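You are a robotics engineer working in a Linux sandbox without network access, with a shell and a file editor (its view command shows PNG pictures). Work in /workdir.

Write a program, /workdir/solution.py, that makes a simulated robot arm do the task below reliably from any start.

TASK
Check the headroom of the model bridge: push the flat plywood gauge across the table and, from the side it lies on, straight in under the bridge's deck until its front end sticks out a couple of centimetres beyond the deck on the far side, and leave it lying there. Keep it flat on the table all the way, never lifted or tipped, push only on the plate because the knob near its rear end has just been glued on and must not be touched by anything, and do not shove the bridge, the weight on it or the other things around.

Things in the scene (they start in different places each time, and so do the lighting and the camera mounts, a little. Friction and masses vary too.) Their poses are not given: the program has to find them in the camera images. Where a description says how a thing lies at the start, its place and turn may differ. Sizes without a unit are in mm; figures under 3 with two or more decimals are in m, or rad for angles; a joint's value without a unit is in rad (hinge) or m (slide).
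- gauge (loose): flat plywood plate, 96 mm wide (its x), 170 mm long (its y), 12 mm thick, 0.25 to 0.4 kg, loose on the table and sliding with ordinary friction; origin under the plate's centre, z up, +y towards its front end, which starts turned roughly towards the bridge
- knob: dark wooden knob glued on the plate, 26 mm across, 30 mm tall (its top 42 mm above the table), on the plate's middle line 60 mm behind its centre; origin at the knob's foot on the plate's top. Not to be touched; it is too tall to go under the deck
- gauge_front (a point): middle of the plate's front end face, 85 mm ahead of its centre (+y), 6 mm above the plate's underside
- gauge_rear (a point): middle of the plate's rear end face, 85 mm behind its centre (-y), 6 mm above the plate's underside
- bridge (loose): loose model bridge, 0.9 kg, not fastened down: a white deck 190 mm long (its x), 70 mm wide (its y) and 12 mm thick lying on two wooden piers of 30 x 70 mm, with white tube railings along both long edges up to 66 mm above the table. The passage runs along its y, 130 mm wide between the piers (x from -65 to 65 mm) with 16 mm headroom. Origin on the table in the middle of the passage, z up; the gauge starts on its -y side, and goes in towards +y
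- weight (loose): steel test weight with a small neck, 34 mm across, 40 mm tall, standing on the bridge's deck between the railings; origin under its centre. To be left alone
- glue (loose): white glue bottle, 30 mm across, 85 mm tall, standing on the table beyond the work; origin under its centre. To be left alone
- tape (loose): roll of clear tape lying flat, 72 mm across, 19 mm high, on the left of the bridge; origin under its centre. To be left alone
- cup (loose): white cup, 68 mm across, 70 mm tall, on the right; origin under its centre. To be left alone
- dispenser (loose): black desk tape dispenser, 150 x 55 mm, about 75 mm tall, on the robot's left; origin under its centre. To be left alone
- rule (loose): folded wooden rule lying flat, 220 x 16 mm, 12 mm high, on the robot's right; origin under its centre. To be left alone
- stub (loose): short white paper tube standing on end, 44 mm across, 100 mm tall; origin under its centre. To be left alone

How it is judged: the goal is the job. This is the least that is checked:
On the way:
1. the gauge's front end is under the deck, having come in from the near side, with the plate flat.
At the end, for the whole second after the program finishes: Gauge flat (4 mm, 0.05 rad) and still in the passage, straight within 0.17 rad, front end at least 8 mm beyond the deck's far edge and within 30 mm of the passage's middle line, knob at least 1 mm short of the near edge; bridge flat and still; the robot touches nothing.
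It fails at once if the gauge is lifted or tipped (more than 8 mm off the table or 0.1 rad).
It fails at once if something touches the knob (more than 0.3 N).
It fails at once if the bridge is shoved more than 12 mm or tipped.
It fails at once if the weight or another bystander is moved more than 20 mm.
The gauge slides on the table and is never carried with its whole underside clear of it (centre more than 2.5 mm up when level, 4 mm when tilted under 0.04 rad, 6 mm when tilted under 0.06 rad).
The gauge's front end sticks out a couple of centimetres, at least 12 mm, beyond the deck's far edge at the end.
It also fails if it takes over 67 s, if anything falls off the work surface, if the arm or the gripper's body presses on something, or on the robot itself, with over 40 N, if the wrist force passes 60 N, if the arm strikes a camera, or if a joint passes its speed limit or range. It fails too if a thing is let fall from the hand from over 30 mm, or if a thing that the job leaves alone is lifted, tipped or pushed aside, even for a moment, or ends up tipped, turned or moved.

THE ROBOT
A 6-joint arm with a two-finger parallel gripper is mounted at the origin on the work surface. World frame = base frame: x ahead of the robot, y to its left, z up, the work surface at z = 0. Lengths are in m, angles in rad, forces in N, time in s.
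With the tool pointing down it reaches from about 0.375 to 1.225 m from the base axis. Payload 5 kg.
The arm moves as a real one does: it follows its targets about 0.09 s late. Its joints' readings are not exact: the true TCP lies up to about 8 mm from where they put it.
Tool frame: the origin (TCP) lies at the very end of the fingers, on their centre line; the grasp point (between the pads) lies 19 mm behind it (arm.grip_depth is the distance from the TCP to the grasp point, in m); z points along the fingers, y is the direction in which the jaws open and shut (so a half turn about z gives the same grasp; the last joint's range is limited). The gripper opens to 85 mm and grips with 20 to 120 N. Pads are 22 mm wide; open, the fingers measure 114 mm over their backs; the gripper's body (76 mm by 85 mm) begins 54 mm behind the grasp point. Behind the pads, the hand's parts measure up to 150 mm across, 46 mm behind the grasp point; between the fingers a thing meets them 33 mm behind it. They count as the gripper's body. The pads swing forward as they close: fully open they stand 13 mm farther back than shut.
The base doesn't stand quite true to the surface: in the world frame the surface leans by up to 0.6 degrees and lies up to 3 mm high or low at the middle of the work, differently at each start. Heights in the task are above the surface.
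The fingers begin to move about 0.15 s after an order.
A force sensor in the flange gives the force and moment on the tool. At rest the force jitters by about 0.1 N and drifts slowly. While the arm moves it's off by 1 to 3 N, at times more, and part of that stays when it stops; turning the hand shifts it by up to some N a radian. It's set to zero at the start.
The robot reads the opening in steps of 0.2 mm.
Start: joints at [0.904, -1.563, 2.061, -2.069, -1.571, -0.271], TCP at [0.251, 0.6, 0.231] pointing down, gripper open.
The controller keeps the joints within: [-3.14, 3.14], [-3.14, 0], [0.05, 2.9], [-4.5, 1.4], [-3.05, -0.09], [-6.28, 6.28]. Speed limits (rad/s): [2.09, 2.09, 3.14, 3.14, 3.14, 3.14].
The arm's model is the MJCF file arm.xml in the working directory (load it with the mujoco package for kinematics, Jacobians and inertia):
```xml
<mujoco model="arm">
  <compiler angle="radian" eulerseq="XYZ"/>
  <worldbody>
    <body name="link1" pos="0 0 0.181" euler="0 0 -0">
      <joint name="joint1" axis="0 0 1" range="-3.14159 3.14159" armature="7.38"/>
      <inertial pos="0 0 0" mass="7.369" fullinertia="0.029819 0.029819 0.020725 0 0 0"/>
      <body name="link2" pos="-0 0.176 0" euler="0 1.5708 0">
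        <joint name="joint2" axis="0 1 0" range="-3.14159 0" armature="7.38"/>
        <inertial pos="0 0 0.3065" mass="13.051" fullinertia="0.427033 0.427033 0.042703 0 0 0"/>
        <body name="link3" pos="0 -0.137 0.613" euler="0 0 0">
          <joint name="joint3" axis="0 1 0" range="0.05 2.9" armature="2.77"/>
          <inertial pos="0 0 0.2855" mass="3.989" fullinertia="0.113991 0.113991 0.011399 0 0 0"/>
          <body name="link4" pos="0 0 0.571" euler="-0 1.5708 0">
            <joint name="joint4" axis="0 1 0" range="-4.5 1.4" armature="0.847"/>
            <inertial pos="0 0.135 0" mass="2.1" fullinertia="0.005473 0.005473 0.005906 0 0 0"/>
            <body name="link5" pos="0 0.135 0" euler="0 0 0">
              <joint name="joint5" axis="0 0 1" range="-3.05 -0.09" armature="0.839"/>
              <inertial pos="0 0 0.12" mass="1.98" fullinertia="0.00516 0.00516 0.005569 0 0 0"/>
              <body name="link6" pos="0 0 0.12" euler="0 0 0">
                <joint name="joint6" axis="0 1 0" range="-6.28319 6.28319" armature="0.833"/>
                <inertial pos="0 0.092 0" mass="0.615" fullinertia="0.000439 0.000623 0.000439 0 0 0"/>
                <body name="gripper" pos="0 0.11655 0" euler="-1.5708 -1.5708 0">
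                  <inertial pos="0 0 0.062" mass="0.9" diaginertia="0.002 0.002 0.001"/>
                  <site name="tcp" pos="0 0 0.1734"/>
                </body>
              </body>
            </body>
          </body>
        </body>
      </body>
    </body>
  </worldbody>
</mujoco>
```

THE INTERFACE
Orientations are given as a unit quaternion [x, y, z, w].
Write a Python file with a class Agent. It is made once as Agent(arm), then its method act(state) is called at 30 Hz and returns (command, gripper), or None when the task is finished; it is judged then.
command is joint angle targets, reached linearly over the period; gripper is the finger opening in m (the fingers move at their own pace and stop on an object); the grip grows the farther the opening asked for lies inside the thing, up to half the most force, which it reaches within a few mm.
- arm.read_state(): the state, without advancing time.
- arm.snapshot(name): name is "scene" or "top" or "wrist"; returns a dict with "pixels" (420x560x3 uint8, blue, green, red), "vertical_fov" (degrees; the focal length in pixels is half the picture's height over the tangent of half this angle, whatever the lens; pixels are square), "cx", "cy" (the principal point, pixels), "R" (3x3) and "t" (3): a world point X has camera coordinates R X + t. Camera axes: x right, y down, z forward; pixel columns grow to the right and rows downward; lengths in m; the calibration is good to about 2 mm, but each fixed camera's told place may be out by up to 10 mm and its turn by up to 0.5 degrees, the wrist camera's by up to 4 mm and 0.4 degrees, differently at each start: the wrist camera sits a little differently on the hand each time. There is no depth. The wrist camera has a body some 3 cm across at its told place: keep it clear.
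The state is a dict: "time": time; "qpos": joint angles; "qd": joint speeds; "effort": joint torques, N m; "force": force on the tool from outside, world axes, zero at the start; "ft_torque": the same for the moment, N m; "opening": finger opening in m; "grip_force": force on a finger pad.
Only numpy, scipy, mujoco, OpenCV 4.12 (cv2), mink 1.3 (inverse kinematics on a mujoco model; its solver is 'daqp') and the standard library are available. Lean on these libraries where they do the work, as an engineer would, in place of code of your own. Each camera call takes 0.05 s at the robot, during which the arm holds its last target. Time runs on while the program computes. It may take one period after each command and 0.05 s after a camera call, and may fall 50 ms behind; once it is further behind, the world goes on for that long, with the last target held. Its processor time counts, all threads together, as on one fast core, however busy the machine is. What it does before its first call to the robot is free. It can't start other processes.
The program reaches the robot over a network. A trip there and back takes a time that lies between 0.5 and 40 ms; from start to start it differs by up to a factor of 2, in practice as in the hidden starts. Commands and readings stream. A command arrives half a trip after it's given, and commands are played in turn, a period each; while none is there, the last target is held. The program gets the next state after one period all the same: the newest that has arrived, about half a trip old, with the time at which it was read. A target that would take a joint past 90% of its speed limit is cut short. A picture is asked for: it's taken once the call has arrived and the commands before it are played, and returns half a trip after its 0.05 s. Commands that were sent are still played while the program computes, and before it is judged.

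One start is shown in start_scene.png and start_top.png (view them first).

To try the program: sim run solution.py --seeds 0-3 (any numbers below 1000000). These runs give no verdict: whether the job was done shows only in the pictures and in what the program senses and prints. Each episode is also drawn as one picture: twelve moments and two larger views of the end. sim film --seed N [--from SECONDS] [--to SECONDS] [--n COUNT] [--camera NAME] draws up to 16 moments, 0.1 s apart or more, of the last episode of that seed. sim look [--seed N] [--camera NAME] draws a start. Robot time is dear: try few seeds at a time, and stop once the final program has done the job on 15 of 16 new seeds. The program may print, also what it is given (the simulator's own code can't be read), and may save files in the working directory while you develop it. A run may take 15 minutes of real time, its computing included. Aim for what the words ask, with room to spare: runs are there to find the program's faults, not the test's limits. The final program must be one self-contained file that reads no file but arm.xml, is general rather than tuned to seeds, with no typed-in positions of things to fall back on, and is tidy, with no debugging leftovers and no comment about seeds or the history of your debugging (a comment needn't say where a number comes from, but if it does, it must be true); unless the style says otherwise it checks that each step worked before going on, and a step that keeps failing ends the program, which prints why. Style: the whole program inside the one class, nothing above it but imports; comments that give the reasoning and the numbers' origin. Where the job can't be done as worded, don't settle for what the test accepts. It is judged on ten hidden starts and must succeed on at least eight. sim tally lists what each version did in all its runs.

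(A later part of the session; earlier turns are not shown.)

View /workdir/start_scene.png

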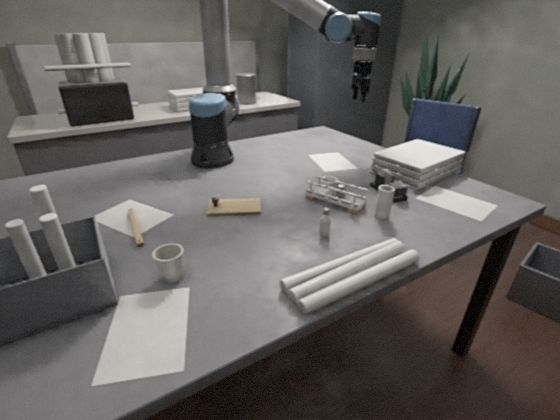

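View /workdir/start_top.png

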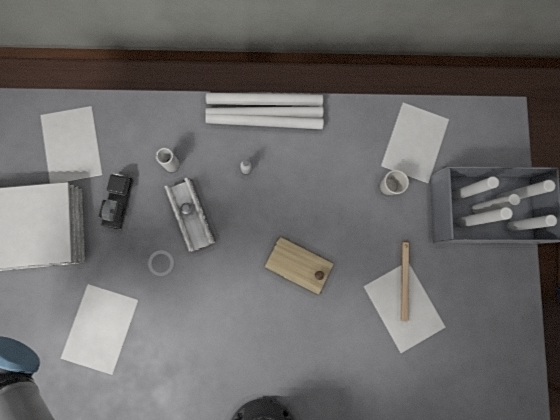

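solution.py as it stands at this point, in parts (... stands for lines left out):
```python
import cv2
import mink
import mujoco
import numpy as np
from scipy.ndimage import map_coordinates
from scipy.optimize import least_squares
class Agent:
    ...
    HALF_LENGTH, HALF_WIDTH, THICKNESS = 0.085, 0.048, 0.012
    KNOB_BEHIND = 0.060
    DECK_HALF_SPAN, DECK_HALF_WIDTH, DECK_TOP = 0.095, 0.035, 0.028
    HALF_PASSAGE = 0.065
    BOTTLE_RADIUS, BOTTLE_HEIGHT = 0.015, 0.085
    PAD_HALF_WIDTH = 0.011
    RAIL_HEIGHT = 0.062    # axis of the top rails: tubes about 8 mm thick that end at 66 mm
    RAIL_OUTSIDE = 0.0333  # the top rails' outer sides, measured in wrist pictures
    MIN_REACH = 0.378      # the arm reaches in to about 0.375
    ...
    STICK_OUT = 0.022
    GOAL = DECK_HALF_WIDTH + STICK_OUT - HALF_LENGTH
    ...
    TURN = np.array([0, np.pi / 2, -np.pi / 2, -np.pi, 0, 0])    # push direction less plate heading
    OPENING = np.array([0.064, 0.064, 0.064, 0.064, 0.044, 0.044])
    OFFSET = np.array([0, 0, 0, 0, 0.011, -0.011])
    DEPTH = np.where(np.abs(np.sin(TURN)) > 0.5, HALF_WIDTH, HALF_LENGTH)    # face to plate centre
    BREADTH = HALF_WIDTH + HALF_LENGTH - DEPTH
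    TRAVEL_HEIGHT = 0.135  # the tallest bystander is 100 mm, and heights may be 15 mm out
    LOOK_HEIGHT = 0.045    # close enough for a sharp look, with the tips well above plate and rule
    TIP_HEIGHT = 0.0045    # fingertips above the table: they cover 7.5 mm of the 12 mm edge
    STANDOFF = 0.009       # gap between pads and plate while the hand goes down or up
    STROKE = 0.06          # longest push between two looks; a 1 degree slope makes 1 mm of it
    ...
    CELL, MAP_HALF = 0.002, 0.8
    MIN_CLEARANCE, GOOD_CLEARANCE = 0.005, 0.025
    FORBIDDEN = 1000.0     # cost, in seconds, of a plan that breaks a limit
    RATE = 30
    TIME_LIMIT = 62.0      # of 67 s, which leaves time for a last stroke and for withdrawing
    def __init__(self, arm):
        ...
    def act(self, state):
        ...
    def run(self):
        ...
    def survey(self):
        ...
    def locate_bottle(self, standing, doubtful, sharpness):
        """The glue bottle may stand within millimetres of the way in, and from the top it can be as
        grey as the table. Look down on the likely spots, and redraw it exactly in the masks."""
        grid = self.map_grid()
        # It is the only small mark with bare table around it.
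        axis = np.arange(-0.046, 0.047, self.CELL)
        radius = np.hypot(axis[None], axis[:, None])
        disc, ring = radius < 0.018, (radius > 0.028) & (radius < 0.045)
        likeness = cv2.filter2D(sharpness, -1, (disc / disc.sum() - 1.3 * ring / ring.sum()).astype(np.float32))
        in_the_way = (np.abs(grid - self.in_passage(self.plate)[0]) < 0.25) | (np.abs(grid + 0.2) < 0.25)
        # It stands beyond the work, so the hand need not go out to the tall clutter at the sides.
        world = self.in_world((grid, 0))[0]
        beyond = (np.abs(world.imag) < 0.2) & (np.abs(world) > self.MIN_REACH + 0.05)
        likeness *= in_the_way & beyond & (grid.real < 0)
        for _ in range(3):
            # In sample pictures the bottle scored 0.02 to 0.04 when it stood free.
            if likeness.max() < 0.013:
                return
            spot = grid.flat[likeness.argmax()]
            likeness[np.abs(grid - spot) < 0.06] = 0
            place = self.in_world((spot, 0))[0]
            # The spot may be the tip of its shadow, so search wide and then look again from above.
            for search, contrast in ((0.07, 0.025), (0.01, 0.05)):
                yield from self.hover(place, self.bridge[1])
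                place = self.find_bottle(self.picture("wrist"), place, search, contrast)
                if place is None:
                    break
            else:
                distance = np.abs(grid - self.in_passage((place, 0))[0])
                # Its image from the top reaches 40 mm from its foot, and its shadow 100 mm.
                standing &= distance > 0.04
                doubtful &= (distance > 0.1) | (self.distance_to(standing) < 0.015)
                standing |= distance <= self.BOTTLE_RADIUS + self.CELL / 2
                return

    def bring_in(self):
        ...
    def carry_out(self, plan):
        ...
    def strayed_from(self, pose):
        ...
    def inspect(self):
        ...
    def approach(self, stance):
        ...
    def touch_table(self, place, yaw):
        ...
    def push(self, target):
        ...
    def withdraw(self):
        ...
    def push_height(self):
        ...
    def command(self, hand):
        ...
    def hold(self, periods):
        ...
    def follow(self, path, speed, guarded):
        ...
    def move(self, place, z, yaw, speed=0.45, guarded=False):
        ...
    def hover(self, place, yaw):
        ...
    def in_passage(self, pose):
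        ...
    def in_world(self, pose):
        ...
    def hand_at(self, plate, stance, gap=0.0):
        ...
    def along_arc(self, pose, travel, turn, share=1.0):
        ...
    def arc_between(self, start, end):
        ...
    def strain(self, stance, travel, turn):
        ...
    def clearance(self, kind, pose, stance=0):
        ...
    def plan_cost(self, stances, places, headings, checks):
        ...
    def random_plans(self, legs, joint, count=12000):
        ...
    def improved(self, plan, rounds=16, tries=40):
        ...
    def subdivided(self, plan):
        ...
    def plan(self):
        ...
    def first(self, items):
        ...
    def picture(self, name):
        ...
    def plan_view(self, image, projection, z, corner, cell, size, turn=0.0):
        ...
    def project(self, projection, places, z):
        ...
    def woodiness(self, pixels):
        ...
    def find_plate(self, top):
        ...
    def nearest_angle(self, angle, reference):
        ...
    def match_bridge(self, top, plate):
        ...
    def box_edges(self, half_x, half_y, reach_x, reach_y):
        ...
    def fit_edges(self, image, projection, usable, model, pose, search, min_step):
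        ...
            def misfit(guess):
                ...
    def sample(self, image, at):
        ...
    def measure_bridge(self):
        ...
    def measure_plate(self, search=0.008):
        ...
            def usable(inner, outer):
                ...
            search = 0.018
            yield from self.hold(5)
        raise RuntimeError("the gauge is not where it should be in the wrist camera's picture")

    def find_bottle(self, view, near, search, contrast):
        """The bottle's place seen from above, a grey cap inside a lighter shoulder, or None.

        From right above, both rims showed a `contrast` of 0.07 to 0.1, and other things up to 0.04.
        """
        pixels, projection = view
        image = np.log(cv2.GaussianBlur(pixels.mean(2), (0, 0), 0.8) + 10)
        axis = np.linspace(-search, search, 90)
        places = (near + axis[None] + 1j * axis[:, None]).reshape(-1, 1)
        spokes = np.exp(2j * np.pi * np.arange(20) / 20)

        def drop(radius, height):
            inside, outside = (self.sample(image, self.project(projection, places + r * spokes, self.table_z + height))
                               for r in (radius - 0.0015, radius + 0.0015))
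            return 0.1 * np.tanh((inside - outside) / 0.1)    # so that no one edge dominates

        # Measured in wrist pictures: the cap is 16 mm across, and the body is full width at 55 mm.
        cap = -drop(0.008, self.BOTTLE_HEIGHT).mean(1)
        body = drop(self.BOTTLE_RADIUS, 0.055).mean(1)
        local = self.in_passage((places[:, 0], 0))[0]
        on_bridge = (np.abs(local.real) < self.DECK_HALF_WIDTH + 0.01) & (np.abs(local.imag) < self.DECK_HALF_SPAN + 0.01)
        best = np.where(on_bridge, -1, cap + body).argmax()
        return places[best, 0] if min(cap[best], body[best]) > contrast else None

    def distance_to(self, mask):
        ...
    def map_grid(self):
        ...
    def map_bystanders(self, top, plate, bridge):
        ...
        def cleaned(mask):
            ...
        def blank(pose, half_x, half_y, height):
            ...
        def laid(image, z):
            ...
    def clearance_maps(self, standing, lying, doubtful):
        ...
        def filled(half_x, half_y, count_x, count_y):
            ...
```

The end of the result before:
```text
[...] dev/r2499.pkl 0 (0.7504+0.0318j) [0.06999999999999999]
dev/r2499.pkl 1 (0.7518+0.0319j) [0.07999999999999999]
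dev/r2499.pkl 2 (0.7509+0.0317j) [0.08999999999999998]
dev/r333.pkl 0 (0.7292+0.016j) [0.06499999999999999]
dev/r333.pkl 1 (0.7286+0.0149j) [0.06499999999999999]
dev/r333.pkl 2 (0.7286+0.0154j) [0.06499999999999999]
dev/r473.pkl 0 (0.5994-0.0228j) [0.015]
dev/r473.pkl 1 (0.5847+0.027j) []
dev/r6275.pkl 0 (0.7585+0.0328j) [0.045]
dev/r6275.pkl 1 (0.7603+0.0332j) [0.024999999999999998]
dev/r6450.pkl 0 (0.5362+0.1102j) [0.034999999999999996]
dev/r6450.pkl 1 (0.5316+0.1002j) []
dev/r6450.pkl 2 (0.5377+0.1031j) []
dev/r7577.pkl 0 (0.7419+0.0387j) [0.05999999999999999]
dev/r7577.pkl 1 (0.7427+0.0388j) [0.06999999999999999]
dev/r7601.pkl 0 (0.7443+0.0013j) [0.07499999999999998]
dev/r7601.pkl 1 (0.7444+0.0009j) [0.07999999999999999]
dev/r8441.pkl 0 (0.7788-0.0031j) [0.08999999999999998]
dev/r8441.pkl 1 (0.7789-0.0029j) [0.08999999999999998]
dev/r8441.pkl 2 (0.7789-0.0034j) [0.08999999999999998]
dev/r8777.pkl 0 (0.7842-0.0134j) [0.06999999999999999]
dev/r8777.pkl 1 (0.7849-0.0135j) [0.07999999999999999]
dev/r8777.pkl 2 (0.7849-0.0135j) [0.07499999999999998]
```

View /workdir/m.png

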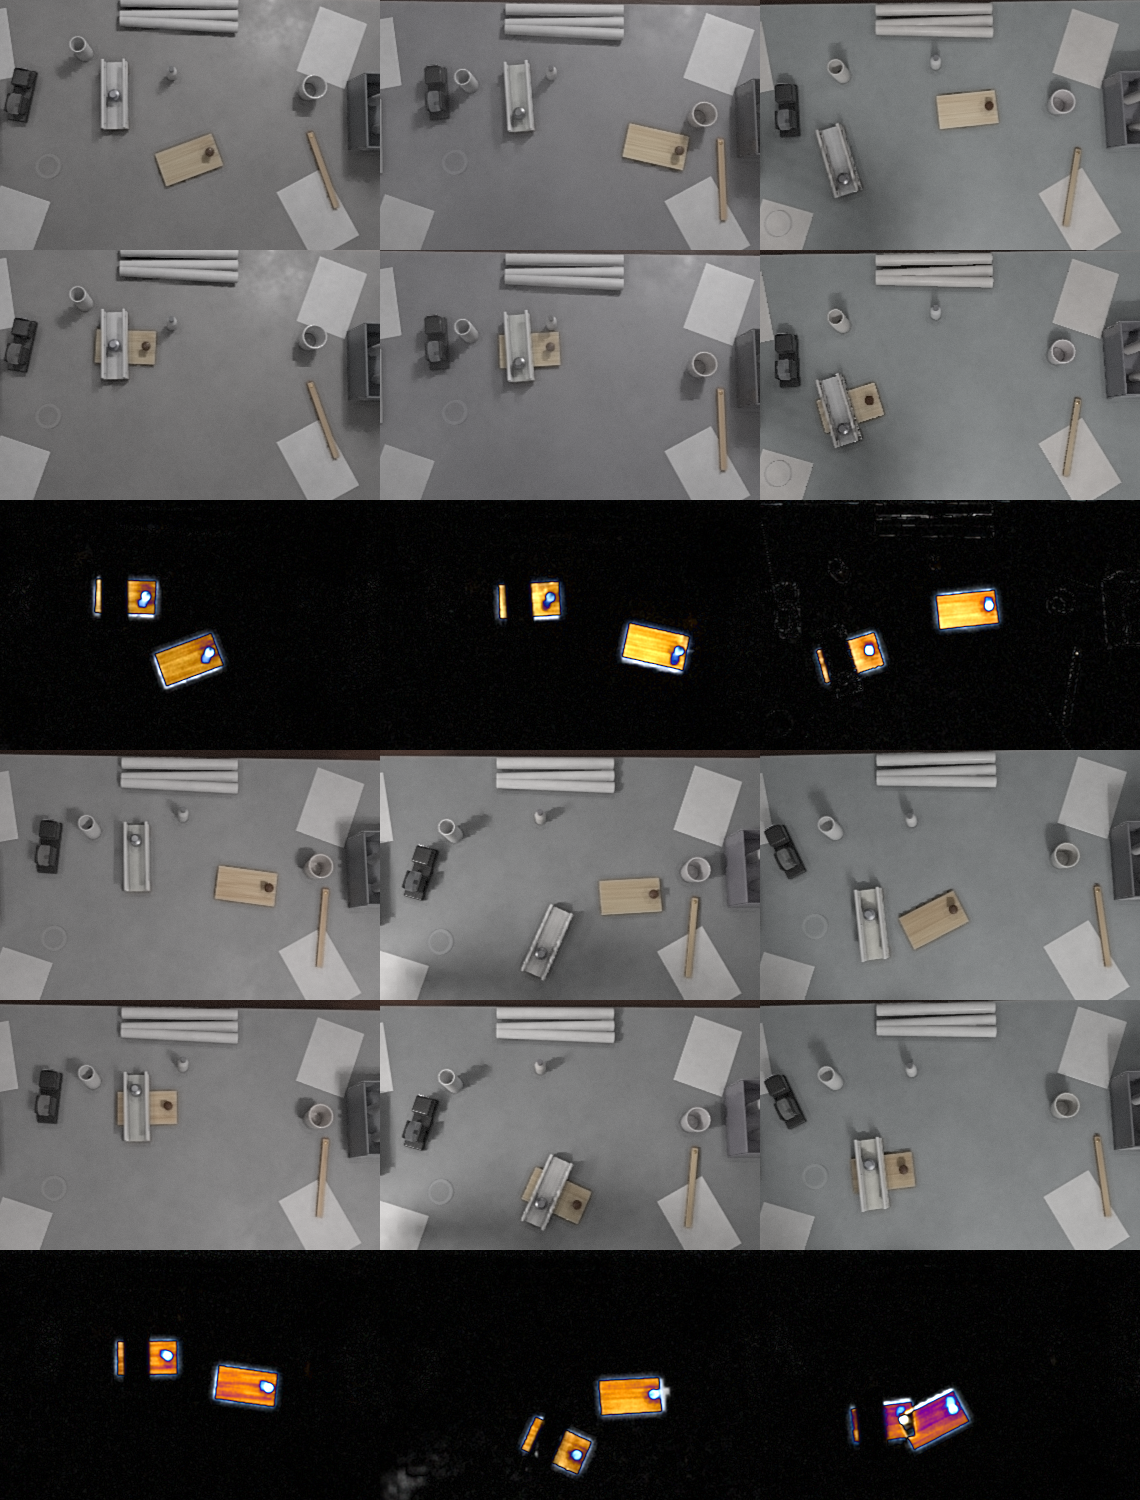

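```bash
cd /workdir; sed -i 's/((0.07, 0.025), (0.01, 0.05))/((0.07, 0.015), (0.01, 0.045))/; s/both rims showed a `contrast` of 0.07 to 0.1, and other things up to 0.04\./both rims showed a `contrast` of 0.065 to 0.09, and other things 0.035 at most./' solution.py; cat solution.py; awk 'length>118{print FILENAME":"NR": "length}' solution.py
```

```bash
cd /workdir; sed -n 225,480p solution.py
```

```text
import cv2
import mink
import mujoco
import numpy as np
from scipy.ndimage import map_coordinates
from scipy.optimize import least_squares


class Agent:
    """Pushes the gauge under the bridge with the tips of the two spread fingers.

    Two fingertips against one face of the plate make a line contact, and for gentle enough
    arcs the plate then moves as if fixed to the hand. The top camera finds things roughly
    and maps the bystanders, the wrist camera measures the bridge and the plate, and a planner
    strings arcs together, on any face, that end with the plate under the bridge.

    Places on the table are complex numbers x + iy, and a pose is (place, heading). Planning is
    done in the passage frame: origin in the middle of the passage, real axis the way in.
    """

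    # Sizes from the task, as half sizes where they are named so.
    HALF_LENGTH, HALF_WIDTH, THICKNESS = 0.085, 0.048, 0.012
    KNOB_BEHIND = 0.060
    DECK_HALF_SPAN, DECK_HALF_WIDTH, DECK_TOP = 0.095, 0.035, 0.028
    HALF_PASSAGE = 0.065
    BOTTLE_RADIUS, BOTTLE_HEIGHT = 0.015, 0.085
    PAD_HALF_WIDTH = 0.011
    RAIL_HEIGHT = 0.062    # axis of the top rails: tubes about 8 mm thick that end at 66 mm
    RAIL_OUTSIDE = 0.0333  # the top rails' outer sides, measured in wrist pictures
    MIN_REACH = 0.378      # the arm reaches in to about 0.375

    # "A couple of centimetres"; it leaves the knob 40 mm short of the deck.
    STICK_OUT = 0.022
    GOAL = DECK_HALF_WIDTH + STICK_OUT - HALF_LENGTH

    # The ways to stand the fingers against the plate. Stances 0 to 3 are in the middle of the rear,
    # right, left and front faces; spread 64 mm, the pads land 9 mm inside the rear corners and 19 mm
    # beside the knob. Stances 4 and 5 are on the rear face, narrower and off centre, which keeps one
    # side of the hand within the plate's width for passing close to a bystander.
    TURN = np.array([0, np.pi / 2, -np.pi / 2, -np.pi, 0, 0])    # push direction less plate heading
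    OPENING = np.array([0.064, 0.064, 0.064, 0.064, 0.044, 0.044])
    OFFSET = np.array([0, 0, 0, 0, 0.011, -0.011])
    DEPTH = np.where(np.abs(np.sin(TURN)) > 0.5, HALF_WIDTH, HALF_LENGTH)    # face to plate centre
    BREADTH = HALF_WIDTH + HALF_LENGTH - DEPTH

    TRAVEL_HEIGHT = 0.135  # the tallest bystander is 100 mm, and heights may be 15 mm out
    LOOK_HEIGHT = 0.045    # close enough for a sharp look, with the tips well above plate and rule
    TIP_HEIGHT = 0.0045    # fingertips above the table: they cover 7.5 mm of the 12 mm edge
    STANDOFF = 0.009       # gap between pads and plate while the hand goes down or up
    STROKE = 0.06          # longest push between two looks; a 1 degree slope makes 1 mm of it

    # Clearance maps cover a square around the passage. The least clearance allows for the 1 to 2 mm
    # by which the plate strays from a plan and for as much again in the maps.
    CELL, MAP_HALF = 0.002, 0.8
    MIN_CLEARANCE, GOOD_CLEARANCE = 0.005, 0.025
    FORBIDDEN = 1000.0     # cost, in seconds, of a plan that breaks a limit

    RATE = 30
    TIME_LIMIT = 62.0      # of 67 s, which leaves time for a last stroke and for withdrawing

    def __init__(self, arm):
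        self.arm = arm
        cv2.setNumThreads(1)
        self.config = mink.Configuration(mujoco.MjModel.from_xml_path("arm.xml"))
        self.tcp_task = mink.FrameTask("tcp", "site", position_cost=1.0, orientation_cost=0.5)
        self.rng = np.random.default_rng(0)
        self.state = None
        self.hand = None          # commanded x, y, z, yaw; the camera sits on the side yaw points to
        self.camera_shift = 0j    # error of the wrist camera's told place, in the hand's frame
        self.bridge = None        # world pose, heading the way in
        self.plate = None         # world pose, heading to the front end
        self.table_z = 0.0        # the table's height under the plate as the wrist camera sees it
        self.opening = self.OPENING[0]
        self.touch_z = {}         # by opening: TCP height at which the tips touch the table, less table_z
        self.stance = None        # the stance the fingers are down in
        self.slip = 0j            # how far the hand is from that stance, in the hand's frame
        self.maps = None
        self.steps = self.run()

    def act(self, state):
        self.state = state
        joints = next(self.steps, None)
        return None if joints is None else (joints, float(self.opening))

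    # ------------------------------------------------------------------ the job

    def run(self):
        self.config.update(np.array(self.state["qpos"]))
        tcp = self.config.get_transform_frame_to_world("tcp", "site")
        axes = tcp.rotation().as_matrix()
        self.hand = np.r_[tcp.translation(), np.arctan2(axes[1, 0], axes[0, 0])]
        try:
            yield from self.survey()
            for _ in range(3):
                yield from self.bring_in()
                if (yield from self.inspect()):
                    return
            raise RuntimeError("the gauge still does not stick out far enough after three tries")
        except RuntimeError as error:
            print(f"Stopped at {self.state['time']:.1f} s: {error}")
            yield from self.withdraw()

    def survey(self):
        """Find the plate, the bridge and the bystanders, and calibrate the wrist camera."""
        top = self.picture("top")
        rough_plate = self.find_plate(top)
        # The white bridge is only some 25 pixels wide from the top: confirm it from close by.
        for rough_bridge in self.match_bridge(top, rough_plate):
            self.bridge = rough_bridge
            if (yield from self.measure_bridge()):
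                break
        else:
            raise RuntimeError("could not find the bridge")
        bridge_yaw = self.hand[3]

        # The camera's mounting error turns with the hand and the plate does not, so two looks a
        # quarter turn apart give that error. The top camera's error is taken out first.
        self.plate = (rough_plate[0] + self.bridge[0] - rough_bridge[0], rough_plate[1])
        looks = []
        for turn in (np.pi / 2, 0):
            yield from self.hover(self.plate[0], self.plate[1] + turn)
            yield from self.measure_plate(search=0.008 if looks else 0.018)
            looks.append((self.plate[0], np.exp(1j * self.hand[3])))
        (place_a, turn_a), (place_b, turn_b) = looks
        self.camera_shift = (place_a - place_b) / (turn_b - turn_a)
        if abs(self.camera_shift) > 0.010:
            raise RuntimeError("two looks at the gauge disagree")
        self.plate = (place_b + self.camera_shift * turn_b, self.plate[1])
        self.bridge = (self.bridge[0] + self.camera_shift * np.exp(1j * bridge_yaw), self.bridge[1])

        standing, lying, doubtful, sharpness = self.map_bystanders(top, rough_plate, rough_bridge)
        yield from self.locate_bottle(standing, doubtful, sharpness)
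        self.maps = self.clearance_maps(standing, lying, doubtful)

    def locate_bottle(self, standing, doubtful, sharpness):
        """The glue bottle may stand within millimetres of the way in, and from the top it can be as
        grey as the table. Look down on the likely spots, and redraw it exactly in the masks."""
        grid = self.map_grid()
        # It is the only small mark with bare table around it.
        axis = np.arange(-0.046, 0.047, self.CELL)
        radius = np.hypot(axis[None], axis[:, None])
        disc, ring = radius < 0.018, (radius > 0.028) & (radius < 0.045)
        likeness = cv2.filter2D(sharpness, -1, (disc / disc.sum() - 1.3 * ring / ring.sum()).astype(np.float32))
        in_the_way = (np.abs(grid - self.in_passage(self.plate)[0]) < 0.25) | (np.abs(grid + 0.2) < 0.25)
        # It stands beyond the work, so the hand need not go out to the tall clutter at the sides.
        world = self.in_world((grid, 0))[0]
        beyond = (np.abs(world.imag) < 0.2) & (np.abs(world) > self.MIN_REACH + 0.05)
        likeness *= in_the_way & beyond & (grid.real < 0)
        for _ in range(3):
            # In sample pictures the bottle scored 0.02 to 0.04 when it stood free.
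            if likeness.max() < 0.013:
                return
            spot = grid.flat[likeness.argmax()]
            likeness[np.abs(grid - spot) < 0.06] = 0
            place = self.in_world((spot, 0))[0]
            # The spot may be the tip of its shadow, so search wide and then look again from above.
            for search, contrast in ((0.07, 0.015), (0.01, 0.045)):
                yield from self.hover(place, self.bridge[1])
                place = self.find_bottle(self.picture("wrist"), place, search, contrast)
                if place is None:
                    break
            else:
                distance = np.abs(grid - self.in_passage((place, 0))[0])
                # Its image from the top reaches 40 mm from its foot, and its shadow 100 mm.
                standing &= distance > 0.04
                doubtful &= (distance > 0.1) | (self.distance_to(standing) < 0.015)
                standing |= distance <= self.BOTTLE_RADIUS + self.CELL / 2
                return

    def bring_in(self):
        """Plan and push until a plan has been carried through."""
        while not (yield from self.carry_out(self.plan())):
            pass
        yield from self.withdraw()

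    def carry_out(self, plan):
        """Follow a plan stroke by stroke. False if the plate strays so far that it needs a new one."""
        stances, places, headings = plan
        for leg, stance in enumerate(stances):
            start, end = (self.in_world((places[k], headings[k])) for k in (leg, leg + 1))
            travel, turn = self.arc_between(start, end)
            strokes = int(np.ceil(abs(travel) / self.STROKE))
            for stroke in range(strokes):
                if self.state["time"] > self.TIME_LIMIT:
                    raise RuntimeError("out of time")
                # A hand that has crept along the face would soon slip off a corner.
                if stance != self.stance or abs(self.slip) > 0.006:
                    yield from self.withdraw()
                    yield from self.approach(stance)
                if self.strayed_from(self.along_arc(start, travel, turn, stroke / strokes)):
                    return False
                yield from self.push(self.along_arc(start, travel, turn, (stroke + 1) / strokes))
        return not self.strayed_from(end)

    def strayed_from(self, pose):
        return abs(self.plate[0] - pose[0]) > 0.004 or abs(self.plate[1] - pose[1]) > 0.035

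    def inspect(self):
        """Look at the result from above the bridge. False if the plate has to go farther in."""
        if self.state["time"] > self.TIME_LIMIT - 2:
            print("The last stroke reached the goal; there is no time left to look from above.")
            return True
        before = self.bridge[0]
        if not (yield from self.measure_bridge()):
            raise RuntimeError("the bridge is no longer seen where it stood")
        yield from self.measure_plate()
        place, heading = self.in_passage(self.plate)
        front = place + self.HALF_LENGTH * np.exp(1j * heading)
        out = front.real - self.DECK_HALF_WIDTH
        print(f"At {self.state['time']:.1f} s the gauge sticks out {out * 1e3:.1f} mm, "
              f"{front.imag * 1e3:.1f} mm off the middle, turned {heading:.3f} rad; "
              f"the bridge is within {abs(self.bridge[0] - before) * 1e3:.1f} mm of where it was.")
        return out > self.STICK_OUT - 0.005

    def approach(self, stance):
        """Put the fingertips down just short of a face."""
        self.opening = self.OPENING[stance]
        place, yaw = self.hand_at(self.plate, stance, self.STANDOFF)
        yield from self.move(place, self.TRAVEL_HEIGHT, yaw)
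        yield from self.hold(4)
        if abs(self.state["opening"] - self.opening) > 0.002:
            yield from self.hold(15)
            if abs(self.state["opening"] - self.opening) > 0.002:
                raise RuntimeError("the fingers did not take the opening asked for")
        yield from self.move(place, self.table_z + self.LOOK_HEIGHT, yaw, speed=0.2, guarded=True)
        yield from self.measure_plate()
        place, yaw = self.hand_at(self.plate, stance, self.STANDOFF)
        if self.opening not in self.touch_z:
            yield from self.touch_table(place, yaw)
        yield from self.move(place, self.push_height(), yaw, speed=0.1, guarded=True)
        yield from self.measure_plate()
        self.stance, self.slip = stance, 0j

    def touch_table(self, place, yaw):
        """Tie the camera's idea of height to the fingertips by feeling for the table."""
        # The tips stand 13 mm behind the TCP when fully open, about as the opening's cube; the
        # search allows 7 mm either way for the error in the camera's height.
        expected = self.table_z - 0.013 * (self.opening / 0.085) ** 3
        yield from self.move(place, expected + 0.007, yaw, speed=0.1, guarded=True)
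        yield from self.hold(6)
        rest = self.state["force"][2]
        # The contact measured about 35 N/mm and the arm lags 0.1 s: 4 mm/s keeps it near 15 N.
        speed = 0.004
        while self.state["force"][2] - rest < 3.0:
            if self.hand[2] < expected - 0.007:
                raise RuntimeError("the fingertips did not find the table")
            yield self.command(self.hand - [0, 0, speed / self.RATE, 0])
        self.touch_z[self.opening] = self.hand[2] + 0.12 * speed - self.table_z
        yield self.command(self.hand + [0, 0, 0.001, 0])
        yield from self.hold(6)

    def push(self, target):
        """Take the plate along the arc to a world pose, and measure where it really went."""
        poses = self.along_arc(self.plate, *self.arc_between(self.plate, target), np.linspace(0, 1, 11))
        places, yaws = self.hand_at(poses, self.stance)
        places = places + self.slip * np.exp(1j * yaws)
        # Close the standoff first, so that the arc starts with both pads on the plate.
        if abs(places[0] - complex(*self.hand[:2])) > 0.003:
            yield from self.move(places[0], self.push_height(), yaws[0], speed=0.04, guarded=True)
        path = np.c_[places.real, places.imag, np.full(len(yaws), self.push_height()), yaws]
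        # What is left between the hand and the path's start is blended out along the stroke.
        path += np.linspace(1, 0, len(path))[:, None] * (self.hand - path[0])
        # From 0.08 m/s a sliding plate would stop within about 1 mm, so it stays on the pads.
        yield from self.follow(path, speed=0.08, guarded=True)
        self.plate = target
        yield from self.measure_plate()
        place, yaw = self.hand_at(self.plate, self.stance)
        self.slip = (complex(*self.hand[:2]) - place) * np.exp(-1j * yaw)

    def withdraw(self):
        """Back off before rising, so that the pads cannot drag the plate's edge up."""
< truncated lines 272-590 >
...matches.append((places.flat[best], headings.flat[best]))
            scores[np.abs(places - places.flat[best]) < 0.12] = -1
        return matches

    def box_edges(self, half_x, half_y, reach_x, reach_y):
        """Points every 3 mm along a rectangle's sides, out to `reach` from their middles, and
        the outward normals there."""
        xs, ys = (np.linspace(-r, r, int(2 * r / 0.003) + 1) for r in (reach_x, reach_y))
        points = np.r_[half_x + 1j * ys, -half_x + 1j * ys, xs + 1j * half_y, xs - 1j * half_y]
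        return points, np.repeat([1, -1, 1j, -1j], [len(ys), len(ys), len(xs), len(xs)])

    def fit_edges(self, image, projection, usable, model, pose, search, min_step):
        """Fit a pose and the table's height to the places where the image drops going outwards.

        `model` is edge points, normals and heights; `usable(inner, outer)` vets each edge by the
        pixels on its two sides. Returns pose, height, and which points agree to within 1 mm.
        """
        points, normals, heights = model
        lens = np.linalg.inv(projection[:, :3])
        eye = -lens @ projection[:, 3]
        fit = np.array([pose[0].real, pose[0].imag, pose[1], self.table_z])
        for reach in (search, max(search / 2, 0.003), 0.003):
            origin, turn, z = complex(*fit[:2]), np.exp(1j * fit[2]), fit[3] + heights
            offsets = np.arange(-reach, reach, 0.00025)
            lines = origin + turn * (points[:, None] + normals[:, None] * offsets)
            u, v = self.project(projection, lines, z[:, None])
            profiles = map_coordinates(image, [v, u], order=1, cval=np.nan)
            drops = np.nan_to_num(profiles[:, :-8] - profiles[:, 8:])    # over 2 mm
            # The centre of the peak, rather than its top, gives the edge to a fraction of a pixel.
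            close = np.abs(np.arange(drops.shape[1]) - drops.argmax(1)[:, None]) <= 8
            weights = np.maximum(drops - 0.6 * drops.max(1, keepdims=True), 0) * close + 1e-9
            edges = points + normals * (weights @ offsets[4:-4] / weights.sum(1))
            at, inner, outer = (np.array(self.project(projection, origin + turn * (edges + side * normals), z))
                                for side in (0, -0.002, 0.002))
            seen = (drops.max(1) > min_step) & usable(inner, outer)
            if seen.sum() < 15:
                return pose, self.table_z, np.zeros(len(points), bool)
            rays = lens @ np.r_[at, np.ones((1, len(points)))]

            def misfit(guess):
                x, y, _ = eye[:, None] + rays * (guess[3] + heights - eye[2]) / rays[2]
                local = (x + 1j * y - complex(*guess[:2])) * np.exp(-1j * guess[2])
                return ((local - points) * normals.conj()).real

            fit = least_squares(lambda guess: misfit(guess)[seen], fit, loss="cauchy",
                                f_scale=reach / 4, x_scale=[1, 1, 10, 1], max_nfev=20).x
        return (complex(*fit[:2]), fit[2]), fit[3], seen & (np.abs(misfit(fit)) < 0.001)

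    def sample(self, image, at):
        return map_coordinates(image, np.array(at)[::-1], order=1)

    def measure_bridge(self):
        """Refine the bridge's pose from the outsides of the rails and the ends of the deck, seen
        from above so that an error in height doesn't shift it. False if they are not there."""
        points, normals = self.box_edges(self.RAIL_OUTSIDE, self.DECK_HALF_SPAN, 0.021, 0.087)
        heights = np.where(normals.imag == 0, self.RAIL_HEIGHT, self.DECK_TOP)
        sides = [normals == side for side in (1, -1, 1j, -1j)]
        origin, heading = self.bridge
        # Glare on the table can hide a white edge; it moves when the camera does.
        for aside in (0, 0.035, -0.035):
            yield from self.hover(origin + 1j * aside * np.exp(1j * heading), heading)
            pixels, projection = self.picture("wrist")
            image = np.log(cv2.GaussianBlur(pixels.mean(2), (0, 0), 0.8) + 10)

            # The top camera's pose may be 30 mm out: try a grid of poses for one with all four edges.
            axis = np.arange(-0.036, 0.037, 0.003)
            x, y, turns = (values.ravel() for values in np.meshgrid(axis, axis, np.arange(-0.12, 0.13, 0.03)))
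            places, headings = origin + x + 1j * y, heading + turns
            contrast = []
            for side in sides:
                few = np.flatnonzero(side)[::side.sum() // 7]
                inside, outside = (self.sample(image, self.project(
                    projection, places[:, None] + np.exp(1j * headings)[:, None] * (points + step * normals)[few],
                    self.table_z + heights[few])) for step in (-0.004, 0.004))
                contrast.append(np.tanh((inside - outside) / 0.2).mean(1))
            best = (np.mean(contrast, 0) + np.min(contrast, 0)).argmax()

            pose, z, good = self.fit_edges(image, projection, lambda inner, outer: True, (points, normals, heights),
                                           (places[best], headings[best]), 0.008, 0.04)
            if all(good[side].mean() > 0.4 for side in sides) and abs(z) < 0.02:
                self.bridge = pose
                return True
        return False

    def measure_plate(self, search=0.008):
        """Refine the plate's pose, and the table's height, from the outline of its top.

        The camera is always over the plate, so the plate's side faces are hidden.
        """
        points, normals = self.box_edges(self.HALF_LENGTH, self.HALF_WIDTH, 0.081, 0.045)
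        model = (points, normals, np.full(len(points), self.THICKNESS))
        yield from self.hold(4)
        for _ in range(3):
            pixels, projection = self.picture("wrist")
            blue, _, red = cv2.split(cv2.GaussianBlur(pixels, (0, 0), 0.8))
            # The light's tint is read off the table: the greyer part of what is not black hand.
            lit = blue[::4, ::4] > 50
            warmth = red - blue * np.percentile((red / (blue + 1))[::4, ::4][lit], 20)
            inside = self.plate[0] + np.exp(1j * self.plate[1]) * 0.8 * points
            level = np.percentile(self.sample(warmth, self.project(projection, inside, self.table_z + self.THICKNESS)), 80)

            def usable(inner, outer):
                # Plywood inside; outside neither plywood's reflection nor the black hand.
                return ((self.sample(warmth, inner) > 0.45 * level) & (self.sample(warmth, outer) < 0.4 * level)
                        & (self.sample(blue, outer) > 0.25 * self.sample(blue, inner)))

            pose, z, good = self.fit_edges(warmth, projection, usable, model, self.plate, search, 0.25 * level)
            # Two opposite edges give the height, and a third the place along them.
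            sides = sum(good[normals == side].sum() >= 5 for side in (1, -1, 1j, -1j))
            if sides >= 3 and abs(z - self.table_z) < 0.02:
                self.plate, self.table_z = pose, z
                return
            search = 0.018
            yield from self.hold(5)
        raise RuntimeError("the gauge is not where it should be in the wrist camera's picture")

    def find_bottle(self, view, near, search, contrast):
        """The bottle's place seen from above, a grey cap inside a lighter shoulder, or None.

        From right above, both rims showed a `contrast` of 0.065 to 0.09, and other things 0.035 at most.
        """
        pixels, projection = view
        image = np.log(cv2.GaussianBlur(pixels.mean(2), (0, 0), 0.8) + 10)
        axis = np.linspace(-search, search, 90)
        places = (near + axis[None] + 1j * axis[:, None]).reshape(-1, 1)
        spokes = np.exp(2j * np.pi * np.arange(20) / 20)

        def drop(radius, height):
            inside, outside = (self.sample(image, self.project(projection, places + r * spokes, self.table_z + height))
                               for r in (radius - 0.0015, radius + 0.0015))
            return 0.1 * np.tanh((inside - outside) / 0.1)    # so that no one edge dominates

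        # Measured in wrist pictures: the cap is 16 mm across, and the body is full width at 55 mm.
        cap = -drop(0.008, self.BOTTLE_HEIGHT).mean(1)
        body = drop(self.BOTTLE_RADIUS, 0.055).mean(1)
        local = self.in_passage((places[:, 0], 0))[0]
        on_bridge = (np.abs(local.real) < self.DECK_HALF_WIDTH + 0.01) & (np.abs(local.imag) < self.DECK_HALF_SPAN + 0.01)
        best = np.where(on_bridge, -1, cap + body).argmax()
        return places[best, 0] if min(cap[best], body[best]) > contrast else None

    def distance_to(self, mask):
        """Distance from each cell of a map to a mask; negative inside it."""
        outside, inside = (cv2.distanceTransform(m.astype(np.uint8), cv2.DIST_L2, 5) for m in (~mask, mask))
        return (outside - inside) * self.CELL

    def map_grid(self):
        axis = np.linspace(-self.MAP_HALF, self.MAP_HALF, round(2 * self.MAP_HALF / self.CELL) + 1)
        return axis[None] + 1j * axis[:, None]

    def map_bystanders(self, top, plate, bridge):
        """Masks, in the passage frame, of standing things, of the flat rule and of doubtful marks,
        and a map of how sharp the marks are. `plate` and `bridge` are their poses as the top camera saw them."""
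        pixels, projection = top
        grey = cv2.GaussianBlur(pixels.mean(2), (0, 0), 0.7)
        slope = np.hypot(cv2.Sobel(grey, cv2.CV_32F, 1, 0), cv2.Sobel(grey, cv2.CV_32F, 0, 1)) / 8 / (grey + 10)
        edges = (slope > 0.03).astype(np.uint8)

        # Sheets of paper are no obstacle: large smooth patches, lighter than the table around them.
        wide = cv2.medianBlur(grey.astype(np.uint8), 151)
        count, labels, stats, _ = cv2.connectedComponentsWithStats(1 - edges, connectivity=4)
        lighter = np.bincount(labels.ravel(), (grey / (wide + 1.0)).ravel()) / stats[:, cv2.CC_STAT_AREA]
        roomy = np.isin(np.arange(count), labels[cv2.distanceTransform(1 - edges, cv2.DIST_L2, 3) > 11])
        sheets = roomy & (lighter > 1.12)
        paper = cv2.dilate(sheets[labels].astype(np.uint8), np.ones((9, 9))) > 0

        wood = cv2.morphologyEx((self.woodiness(pixels) > 0.09).astype(np.uint8), cv2.MORPH_OPEN,
                                np.ones((3, 3)))

        def cleaned(mask):
            _, labels, stats, _ = cv2.connectedComponentsWithStats(mask.astype(np.uint8))
            return (mask & (stats[labels, cv2.CC_STAT_AREA] >= 5)).astype(np.uint8)

        def blank(pose, half_x, half_y, height):
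            """Mask of everything but a box standing on the table."""
            corners = pose[0] + np.exp(1j * pose[1]) * np.array(
                [a * half_x + 1j * b * half_y for a in (-1, 1) for b in (-1, 1)])
            u, v = self.project(projection, corners[None], np.array([[0.0], [height]]))
            hull = cv2.convexHull(np.c_[u.ravel(), v.ravel()].round().astype(np.int32))
            return cv2.fillConvexPoly(np.ones(grey.shape, np.uint8), hull, 0)

        others = (blank(plate, self.HALF_LENGTH + 0.012, self.HALF_WIDTH + 0.012, self.THICKNESS)
                  & blank(bridge, self.DECK_HALF_WIDTH + 0.012, self.DECK_HALF_SPAN + 0.012, self.RAIL_HEIGHT))
        unexplained = (others > 0) & ~paper & (cv2.dilate(wood, np.ones((7, 7))) == 0)
        marks = unexplained & (edges > 0)
        # Marks lighter than the table, or black, are things. The others are in doubt: they are
        # shadows or the shaded side of a thing.
        shade = grey / (cv2.medianBlur(grey.astype(np.uint8), 51) + 1.0)
        things = marks & ((shade > 1.1) | (shade < 0.4))

        # The top camera's error is taken out at the plate, where the tight spots are.
        grid = self.map_grid()
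        corner = self.in_world((grid[0, 0], 0))[0] + plate[0] - self.plate[0]
        # The passage and the goal beyond it are taken to be free: marks there are the bridge's own
        # outline, or the blurred edge of a thing farther off.
        free = ((grid.real > -0.06) & (grid.real < self.DECK_HALF_WIDTH + self.STICK_OUT + 0.015)
                & (np.abs(grid.imag) < 0.08))

        # Doubtful marks around the plate and before the bridge are the shadows of knob and railings.
        from_plate = (grid - self.in_passage(self.plate)[0]) * np.exp(-1j * self.in_passage(self.plate)[1])
        shadowed = ((np.abs(from_plate.real) < self.HALF_LENGTH + 0.035)
                    & (np.abs(from_plate.imag) < self.HALF_WIDTH + 0.025)
                    | (grid.real > -0.115) & (grid.real < 0) & (np.abs(grid.imag) < 0.15))

        def laid(image, z):
            return self.plan_view(image, projection, z, corner, self.CELL, grid.shape, self.bridge[1])

        # How high a mark is isn't known, so it is laid down both at the table and half way up.
        standing = laid(cleaned(things), 0.0) | laid(cleaned(things), 0.04) > 0
        lying = laid(wood & others, self.THICKNESS) > 0
        doubtful = (laid(cleaned(marks), 0.0) > 0) & ~shadowed
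        sharpness = laid(np.minimum(slope, 0.06) * unexplained, self.BOTTLE_HEIGHT / 2)
        return standing & ~free, lying & ~free, doubtful & ~free, sharpness

    def clearance_maps(self, standing, lying, doubtful):
        """For the plate, the fingertips and the hand: a distance field to what they must avoid,
        and points that outline them in each stance."""
        def filled(half_x, half_y, count_x, count_y):
            return (np.linspace(-half_x, half_x, count_x)[:, None]
                    + 1j * np.linspace(-half_y, half_y, count_y)).ravel()

        grid = self.map_grid()
        slack = self.CELL / 2    # so that a side between two cells takes the nearer one
        deck = (np.abs(grid.real) < self.DECK_HALF_WIDTH + slack) & (np.abs(grid.imag) < self.DECK_HALF_SPAN)
        piers = deck & (np.abs(grid.imag) > self.HALF_PASSAGE - 1.5 * slack)
        # Doubtful marks never forbid a push, but passing over them costs like a tight spot.
        doubt = np.maximum(self.distance_to(doubtful), 0) + self.MIN_CLEARANCE + 0.003
        low = np.minimum(self.distance_to(standing | lying | piers), doubt)
        tall = np.minimum(self.distance_to(standing | deck), doubt)

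        plate = filled(self.HALF_LENGTH, self.HALF_WIDTH, 16, 8)
        plate = plate[(np.abs(plate.real) == self.HALF_LENGTH) | (np.abs(plate.imag) == self.HALF_WIDTH)]
        tips = [filled(self.PAD_HALF_WIDTH, opening / 2 + 0.010, 2, 5) for opening in self.OPENING]
        # The finger links, about 40 mm thick, span 150 mm when open to 85 mm and close in with the
        # pads (2 mm are added for their slant). Above them comes the 76 x 85 mm body.
        hand = [np.r_[filled(0.020, 0.077 + (opening - 0.085) / 2, 3, 7), filled(0.038, 0.043, 2, 5)]
                for opening in self.OPENING]
        return {kind: (field, np.array(outlines, np.complex64)) for kind, field, outlines in
                (("plate", low, [plate]), ("tips", low, tips), ("hand", tall, hand))}
solution.py:689: 123
solution.py:718: 119
solution.py:726: 122
```

```text
        yield from self.move(place, self.table_z + self.LOOK_HEIGHT, yaw, speed=0.2, guarded=True)
        yield from self.measure_plate()
        place, yaw = self.hand_at(self.plate, stance, self.STANDOFF)
        if self.opening not in self.touch_z:
            yield from self.touch_table(place, yaw)
        yield from self.move(place, self.push_height(), yaw, speed=0.1, guarded=True)
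        yield from self.measure_plate()
        self.stance, self.slip = stance, 0j

    def touch_table(self, place, yaw):
        """Tie the camera's idea of height to the fingertips by feeling for the table."""
        # The tips stand 13 mm behind the TCP when fully open, about as the opening's cube; the
        # search allows 7 mm either way for the error in the camera's height.
        expected = self.table_z - 0.013 * (self.opening / 0.085) ** 3
        yield from self.move(place, expected + 0.007, yaw, speed=0.1, guarded=True)
        yield from self.hold(6)
        rest = self.state["force"][2]
        # The contact measured about 35 N/mm and the arm lags 0.1 s: 4 mm/s keeps it near 15 N.
        speed = 0.004
        while self.state["force"][2] - rest < 3.0:
            if self.hand[2] < expected - 0.007:
                raise RuntimeError("the fingertips did not find the table")
            yield self.command(self.hand - [0, 0, speed / self.RATE, 0])
        self.touch_z[self.opening] = self.hand[2] + 0.12 * speed - self.table_z
        yield self.command(self.hand + [0, 0, 0.001, 0])
        yield from self.hold(6)

    def push(self, target):
        """Take the plate along the arc to a world pose, and measure where it really went."""
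        poses = self.along_arc(self.plate, *self.arc_between(self.plate, target), np.linspace(0, 1, 11))
        places, yaws = self.hand_at(poses, self.stance)
        places = places + self.slip * np.exp(1j * yaws)
        # Close the standoff first, so that the arc starts with both pads on the plate.
        if abs(places[0] - complex(*self.hand[:2])) > 0.003:
            yield from self.move(places[0], self.push_height(), yaws[0], speed=0.04, guarded=True)
        path = np.c_[places.real, places.imag, np.full(len(yaws), self.push_height()), yaws]
        # What is left between the hand and the path's start is blended out along the stroke.
        path += np.linspace(1, 0, len(path))[:, None] * (self.hand - path[0])
        # From 0.08 m/s a sliding plate would stop within about 1 mm, so it stays on the pads.
        yield from self.follow(path, speed=0.08, guarded=True)
        self.plate = target
        yield from self.measure_plate()
        place, yaw = self.hand_at(self.plate, self.stance)
        self.slip = (complex(*self.hand[:2]) - place) * np.exp(-1j * yaw)

    def withdraw(self):
        """Back off before rising, so that the pads cannot drag the plate's edge up."""
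        place, yaw = complex(*self.hand[:2]), self.hand[3]
        if self.stance is not None:
            place -= self.STANDOFF * np.exp(1j * yaw)
            yield from self.move(place, self.hand[2], yaw, speed=0.06)
            yield from self.hold(2)
            self.stance = None
        if self.hand[2] < self.TRAVEL_HEIGHT:
            yield from self.move(place, self.TRAVEL_HEIGHT, yaw, speed=0.3)
            yield from self.hold(2)

    def push_height(self):
        return self.table_z + self.touch_z[self.opening] + self.TIP_HEIGHT

    # ------------------------------------------------------------------ arm motion

    def command(self, hand):
        """Joint targets for the hand pointing straight down at x, y, z, yaw."""
        c, s = np.cos(hand[3]), np.sin(hand[3])
        rotation = mink.SO3.from_matrix(np.array([[c, s, 0], [s, -c, 0], [0, 0, -1.0]]))
        self.tcp_task.set_target(mink.SE3.from_rotation_and_translation(rotation, hand[:3]))
        for _ in range(2):
            step = mink.solve_ik(self.config, [self.tcp_task], 1.0, "daqp", damping=1e-9)
            self.config.integrate_inplace(step, 1.0)
        self.hand = hand
        return self.config.q.copy()

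    def hold(self, periods):
        for _ in range(periods):
            yield self.config.q.copy()

    def follow(self, path, speed, guarded):
        """Run through evenly spaced hand poses, from rest to rest, at no more than `speed`."""
        steps = np.diff(path, axis=0)
        length = np.linalg.norm(steps[:, :3], axis=1).sum()
        # A cubic ramp peaks at 1.5 times its mean speed and accelerates at 6 L / T^2 (kept to
        # 1.5 m/s^2). Turning at 1.8 rad/s leaves the last joint room to undo the base's turn.
        duration = max(1.5 * length / speed, 1.5 * np.abs(steps[:, 3]).sum() / 1.8,
                       np.sqrt(6 * length / 1.5), 0.2)
        rest = np.array(self.state["force"])
        for u in np.linspace(0, 1, int(np.ceil(duration * self.RATE)) + 1)[1:]:
            # Sliding the plate takes about 2 N and the moving sensor is off by some 3 N.
            if guarded and np.linalg.norm(self.state["force"] - rest) > 12.0:
                raise RuntimeError("the hand met something unexpected")
            at = u * u * (3 - 2 * u) * len(steps)
            index = min(int(at), len(steps) - 1)
            yield self.command(path[index] + (at - index) * steps[index])

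    def move(self, place, z, yaw, speed=0.45, guarded=False):
        yield from self.follow(np.array([self.hand, [place.real, place.imag, z, yaw]]), speed, guarded)

    def hover(self, place, yaw):
        """Hold the camera over a place. It sits 67 mm ahead of the TCP and looks back a little,
        so with the TCP 50 mm short a whole plate is in view, clear of the fingers."""
        yield from self.move(place - 0.05 * np.exp(1j * yaw), self.TRAVEL_HEIGHT, yaw)
        yield from self.hold(6)

    # ------------------------------------------------------------------ planning

    def in_passage(self, pose):
        origin, heading = self.bridge
        return (pose[0] - origin) * np.exp(-1j * heading), pose[1] - heading

    def in_world(self, pose):
        origin, heading = self.bridge
        return origin + pose[0] * np.exp(1j * heading), pose[1] + heading

    def hand_at(self, plate, stance, gap=0.0):
        """The hand's pose for a stance at the plate."""
        yaw = plate[1] + self.TURN[stance]
        reach = self.DEPTH[stance] + self.PAD_HALF_WIDTH + gap
        return plate[0] + (1j * self.OFFSET[stance] - reach) * np.exp(1j * yaw), yaw

    def along_arc(self, pose, travel, turn, share=1.0):
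        """The pose after a share of a steady motion: `travel` in the plate's own frame, and `turn`."""
        angle = share * turn
        chord = share * travel * np.sinc(angle / (2 * np.pi))
        return pose[0] + chord * np.exp(1j * (pose[1] + angle / 2)), pose[1] + angle

    def arc_between(self, start, end):
        """The travel and turn of the one steady motion from one pose to another."""
        turn = end[1] - start[1]
        return (end[0] - start[0]) * np.exp(-1j * (start[1] + turn / 2)) / np.sinc(turn / (2 * np.pi)), turn

    def strain(self, stance, travel, turn):
        """How hard an arc is on the line contact; up to 1 the plate stays on both pads.

        With the table's friction at the four corners, the hardest case for turning, the push
        needed must act between the pads and lean no more than a friction coefficient of 0.36
        allows. That is the hardest arc tried (9 rad/m from the rear), and the plate followed it.
        """
        depth, breadth = self.DEPTH[stance], self.BREADTH[stance]
        corners = np.array([a * depth + 1j * b * breadth for a in (-1, 1) for b in (-1, 1)])
        friction = np.exp(1j * np.angle(travel * np.exp(-1j * self.TURN[stance]) + 1j * turn * corners))
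        force = friction.sum(0)
        ahead = np.maximum(force.real, 1e-3)
        acts_at = -((corners + depth).conj() * friction).imag.sum(0) / ahead
        strain = np.maximum(np.abs(acts_at - self.OFFSET[stance]) / (self.OPENING[stance] / 2),
                            np.abs(force.imag) / ahead / 0.36)
        return np.where(force.real > 1, np.minimum(strain, 5), 5)

    def clearance(self, kind, pose, stance=0):
        """Least distance from the "plate", "tips" or "hand" to what it can hit; negative inside."""
        field, outlines = self.maps[kind]
        centres = np.asarray((pose[0] + self.MAP_HALF * (1 + 1j)) / self.CELL + (0.5 + 0.5j), np.complex64)
        turns = np.asarray(np.exp(1j * pose[1]) / self.CELL, np.complex64)
        cells = centres[..., None] + turns[..., None] * outlines[stance]
        return field.take(cells.imag.astype(np.int32) * len(field) + cells.real.astype(np.int32),
                          mode="clip").min(-1)

    def plan_cost(self, stances, places, headings, checks):
        """Seconds that plans take, with penalties for tight spots and hard arcs.

        The arrays have a row per leg or waypoint and a column per plan. Clearances are checked at
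        `checks` poses along each leg. Broken limits cost by degree, so a search can mend them.
        """
        starts = places[:-1], headings[:-1]
        travel, turn = self.arc_between(starts, (places[1:], headings[1:]))
        strain = self.strain(stances, travel, turn)
        before = np.vstack([np.full(stances.shape[1], -1 if self.stance is None else self.stance), stances[:-1]])
        # A new stance takes about 5 s, a look 0.5 s, and pushing averages 0.04 m/s.
        cost = (5.0 * (stances != before) + 0.5 + np.abs(travel) / 0.04 + 5 * strain ** 4).sum(0)
        cost += 2.0 * (self.OFFSET[stances] != 0).any(0)    # the wide stances are the steadier
        cost += (places[-1].imag / 0.005) ** 2 + (headings[-1] / 0.03) ** 2    # end straight and central
        breach = (np.maximum(strain - 1, 0) + np.maximum(1 - np.abs(travel) / 0.008, 0)).sum(0)
        breach += np.maximum(np.abs(headings[-1]) / 0.1 - 1, 0)
        if checks:
            plates = self.along_arc(starts, travel, turn, np.linspace(0, 1, checks)[:, None, None])
            hands = tuple(np.concatenate([first[None], rest]) for first, rest in zip(
                self.hand_at(starts, stances, self.STANDOFF), self.hand_at(plates, stances)))
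            # A plate that already lies close to something may move, but no closer.
            credit = max(0.0, self.MIN_CLEARANCE + self.CELL
                         - self.clearance("plate", self.in_passage(self.plate)))
            room = np.array([self.clearance("plate", plates).min(0) + credit,
                             self.clearance("tips", hands, stances).min(0),
                             self.clearance("hand", hands, stances).min(0)])
            tight = np.maximum(self.GOOD_CLEARANCE - room, 0) / (self.GOOD_CLEARANCE - self.MIN_CLEARANCE)
            cost += 15 * (np.minimum(tight, 1) ** 3).max(1).sum(0) + 2 * np.minimum(tight, 1).sum((0, 1))
            breach += 2 * np.maximum(tight - 1, 0).sum((0, 1))
            breach += np.maximum(self.MIN_REACH - np.abs(self.in_world(hands)[0]).min(0), 0).sum(0) / 0.01
            # Going past the goal would bring the knob up to the deck.
            beyond = (plates[0].real - self.GOAL - 0.002) * (np.abs(plates[0].imag) < self.DECK_HALF_SPAN)
            breach += np.maximum(beyond.max((0, 1)), 0) / 0.01
        return cost + np.where(breach > 0, self.FORBIDDEN + 200 * breach, 0)

    def random_plans(self, legs, joint, count=12000):
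        """Random arcs out from the plate and back from the goal, with leg `joint` joining them."""
        rng = self.rng
        stances = rng.integers(0, len(self.TURN), (legs, count))
        stances[-1] = rng.choice(np.flatnonzero(self.TURN == 0), count)
        for leg in range(legs - 2, -1, -1):
            stances[leg] = np.where(rng.random(count) < 0.3, stances[leg + 1], stances[leg])
        length = 0.01 + 0.2 * rng.random((legs, count)) ** 1.5
        # Curvature that shifts the push by 20 mm, on top of that which the drift's friction gives.
        drift, shift = rng.uniform(-1, 1, (2, legs, count)) * np.array([0.25, 0.02])[:, None, None]
        gentle = np.r_[np.ones((legs - 1, count)), rng.random((1, count))]    # the passage is narrow
        depth = self.DEPTH[stances]
        travel = length * (1 + 1j * drift * gentle) * np.exp(1j * self.TURN[stances])
        turn = -length * gentle * (drift / depth + (shift + self.OFFSET[stances] / 2) / depth ** 2)
        places, headings = np.empty((legs + 1, count), complex), np.empty((legs + 1, count))
        places[0], headings[0] = self.in_passage(self.plate)
        places[-1], headings[-1] = self.GOAL + 1j * rng.normal(0, 0.002, count), rng.normal(0, 0.03, count)
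        for k in range(joint):
            places[k + 1], headings[k + 1] = self.along_arc((places[k], headings[k]), travel[k], turn[k])
        for k in range(legs - 1, joint, -1):
            places[k], headings[k] = self.along_arc((places[k + 1], headings[k + 1]), travel[k], turn[k], -1)
        return stances, places, headings

    def improved(self, plan, rounds=16, tries=40):
        """A plan's cost and the plan, after shaking its waypoints and keeping what helps."""
        stances, places, headings = plan
        shape = (len(places), tries)
        for _ in range(rounds):
            size = 0.015 * 0.04 ** self.rng.random(tries) * (self.rng.random(shape) < 0.6)
            size[0] = size[:, 0] = 0    # the start stays, and so does one copy of the plan
            x, y, angle = size * self.rng.normal(size=(3, *shape))
            x[-1] = 0
            shaken = places[:, None] + x + 1j * y, headings[:, None] + 5 * angle
            costs = self.plan_cost(np.repeat(stances[:, None], tries, 1), *shaken, checks=24)
            places, headings = (values[:, costs.argmin()] for values in shaken)
        return self.plan_cost(stances[:, None], places[:, None], headings[:, None], checks=100)[0], (
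            stances, places, headings)

    def subdivided(self, plan):
        """The same plan with a waypoint added in the middle of each leg on the rear face."""
        stances, places, headings = plan
        legs = np.flatnonzero(self.TURN[stances] == 0)
        starts = places[legs], headings[legs]
        middles = self.along_arc(starts, *self.arc_between(starts, (places[legs + 1], headings[legs + 1])), 0.5)
        return (np.insert(stances, legs, stances[legs]), np.insert(places, legs + 1, middles[0]),
                np.insert(headings, legs + 1, middles[1]))

    def plan(self):
        """Stances and waypoints (passage frame) from the plate to the goal."""
        best_cost, best = np.inf, None
        # Easy starts are settled by the first search; each further one takes a second or two.
        for lengths, good_enough in (((1, 2, 3), 35), ((3, 4), 60), ((3, 4), self.FORBIDDEN), ((4, 5), 0)):
            leaders = {}
            for legs in lengths:
                for joint in range(max(legs - 3, 0), legs):
                    plans = self.random_plans(legs, joint)
                    costs = self.plan_cost(*plans, checks=0)
                    # Check the quickest, and as many others, as the quick ones may all be blocked.
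                    order = np.argsort(costs)[:max((costs < self.FORBIDDEN).sum(), 20)]
                    keep = np.r_[order[:150], self.rng.permutation(order[150:])[:150]]
                    plans = [values[:, keep] for values in plans]
                    for k, cost in enumerate(self.plan_cost(*plans, checks=12)):
                        key = tuple(plans[0][:, k])
                        if cost < leaders.get(key, (np.inf,))[0]:
                            leaders[key] = cost, [values[:, k] for values in plans]
```

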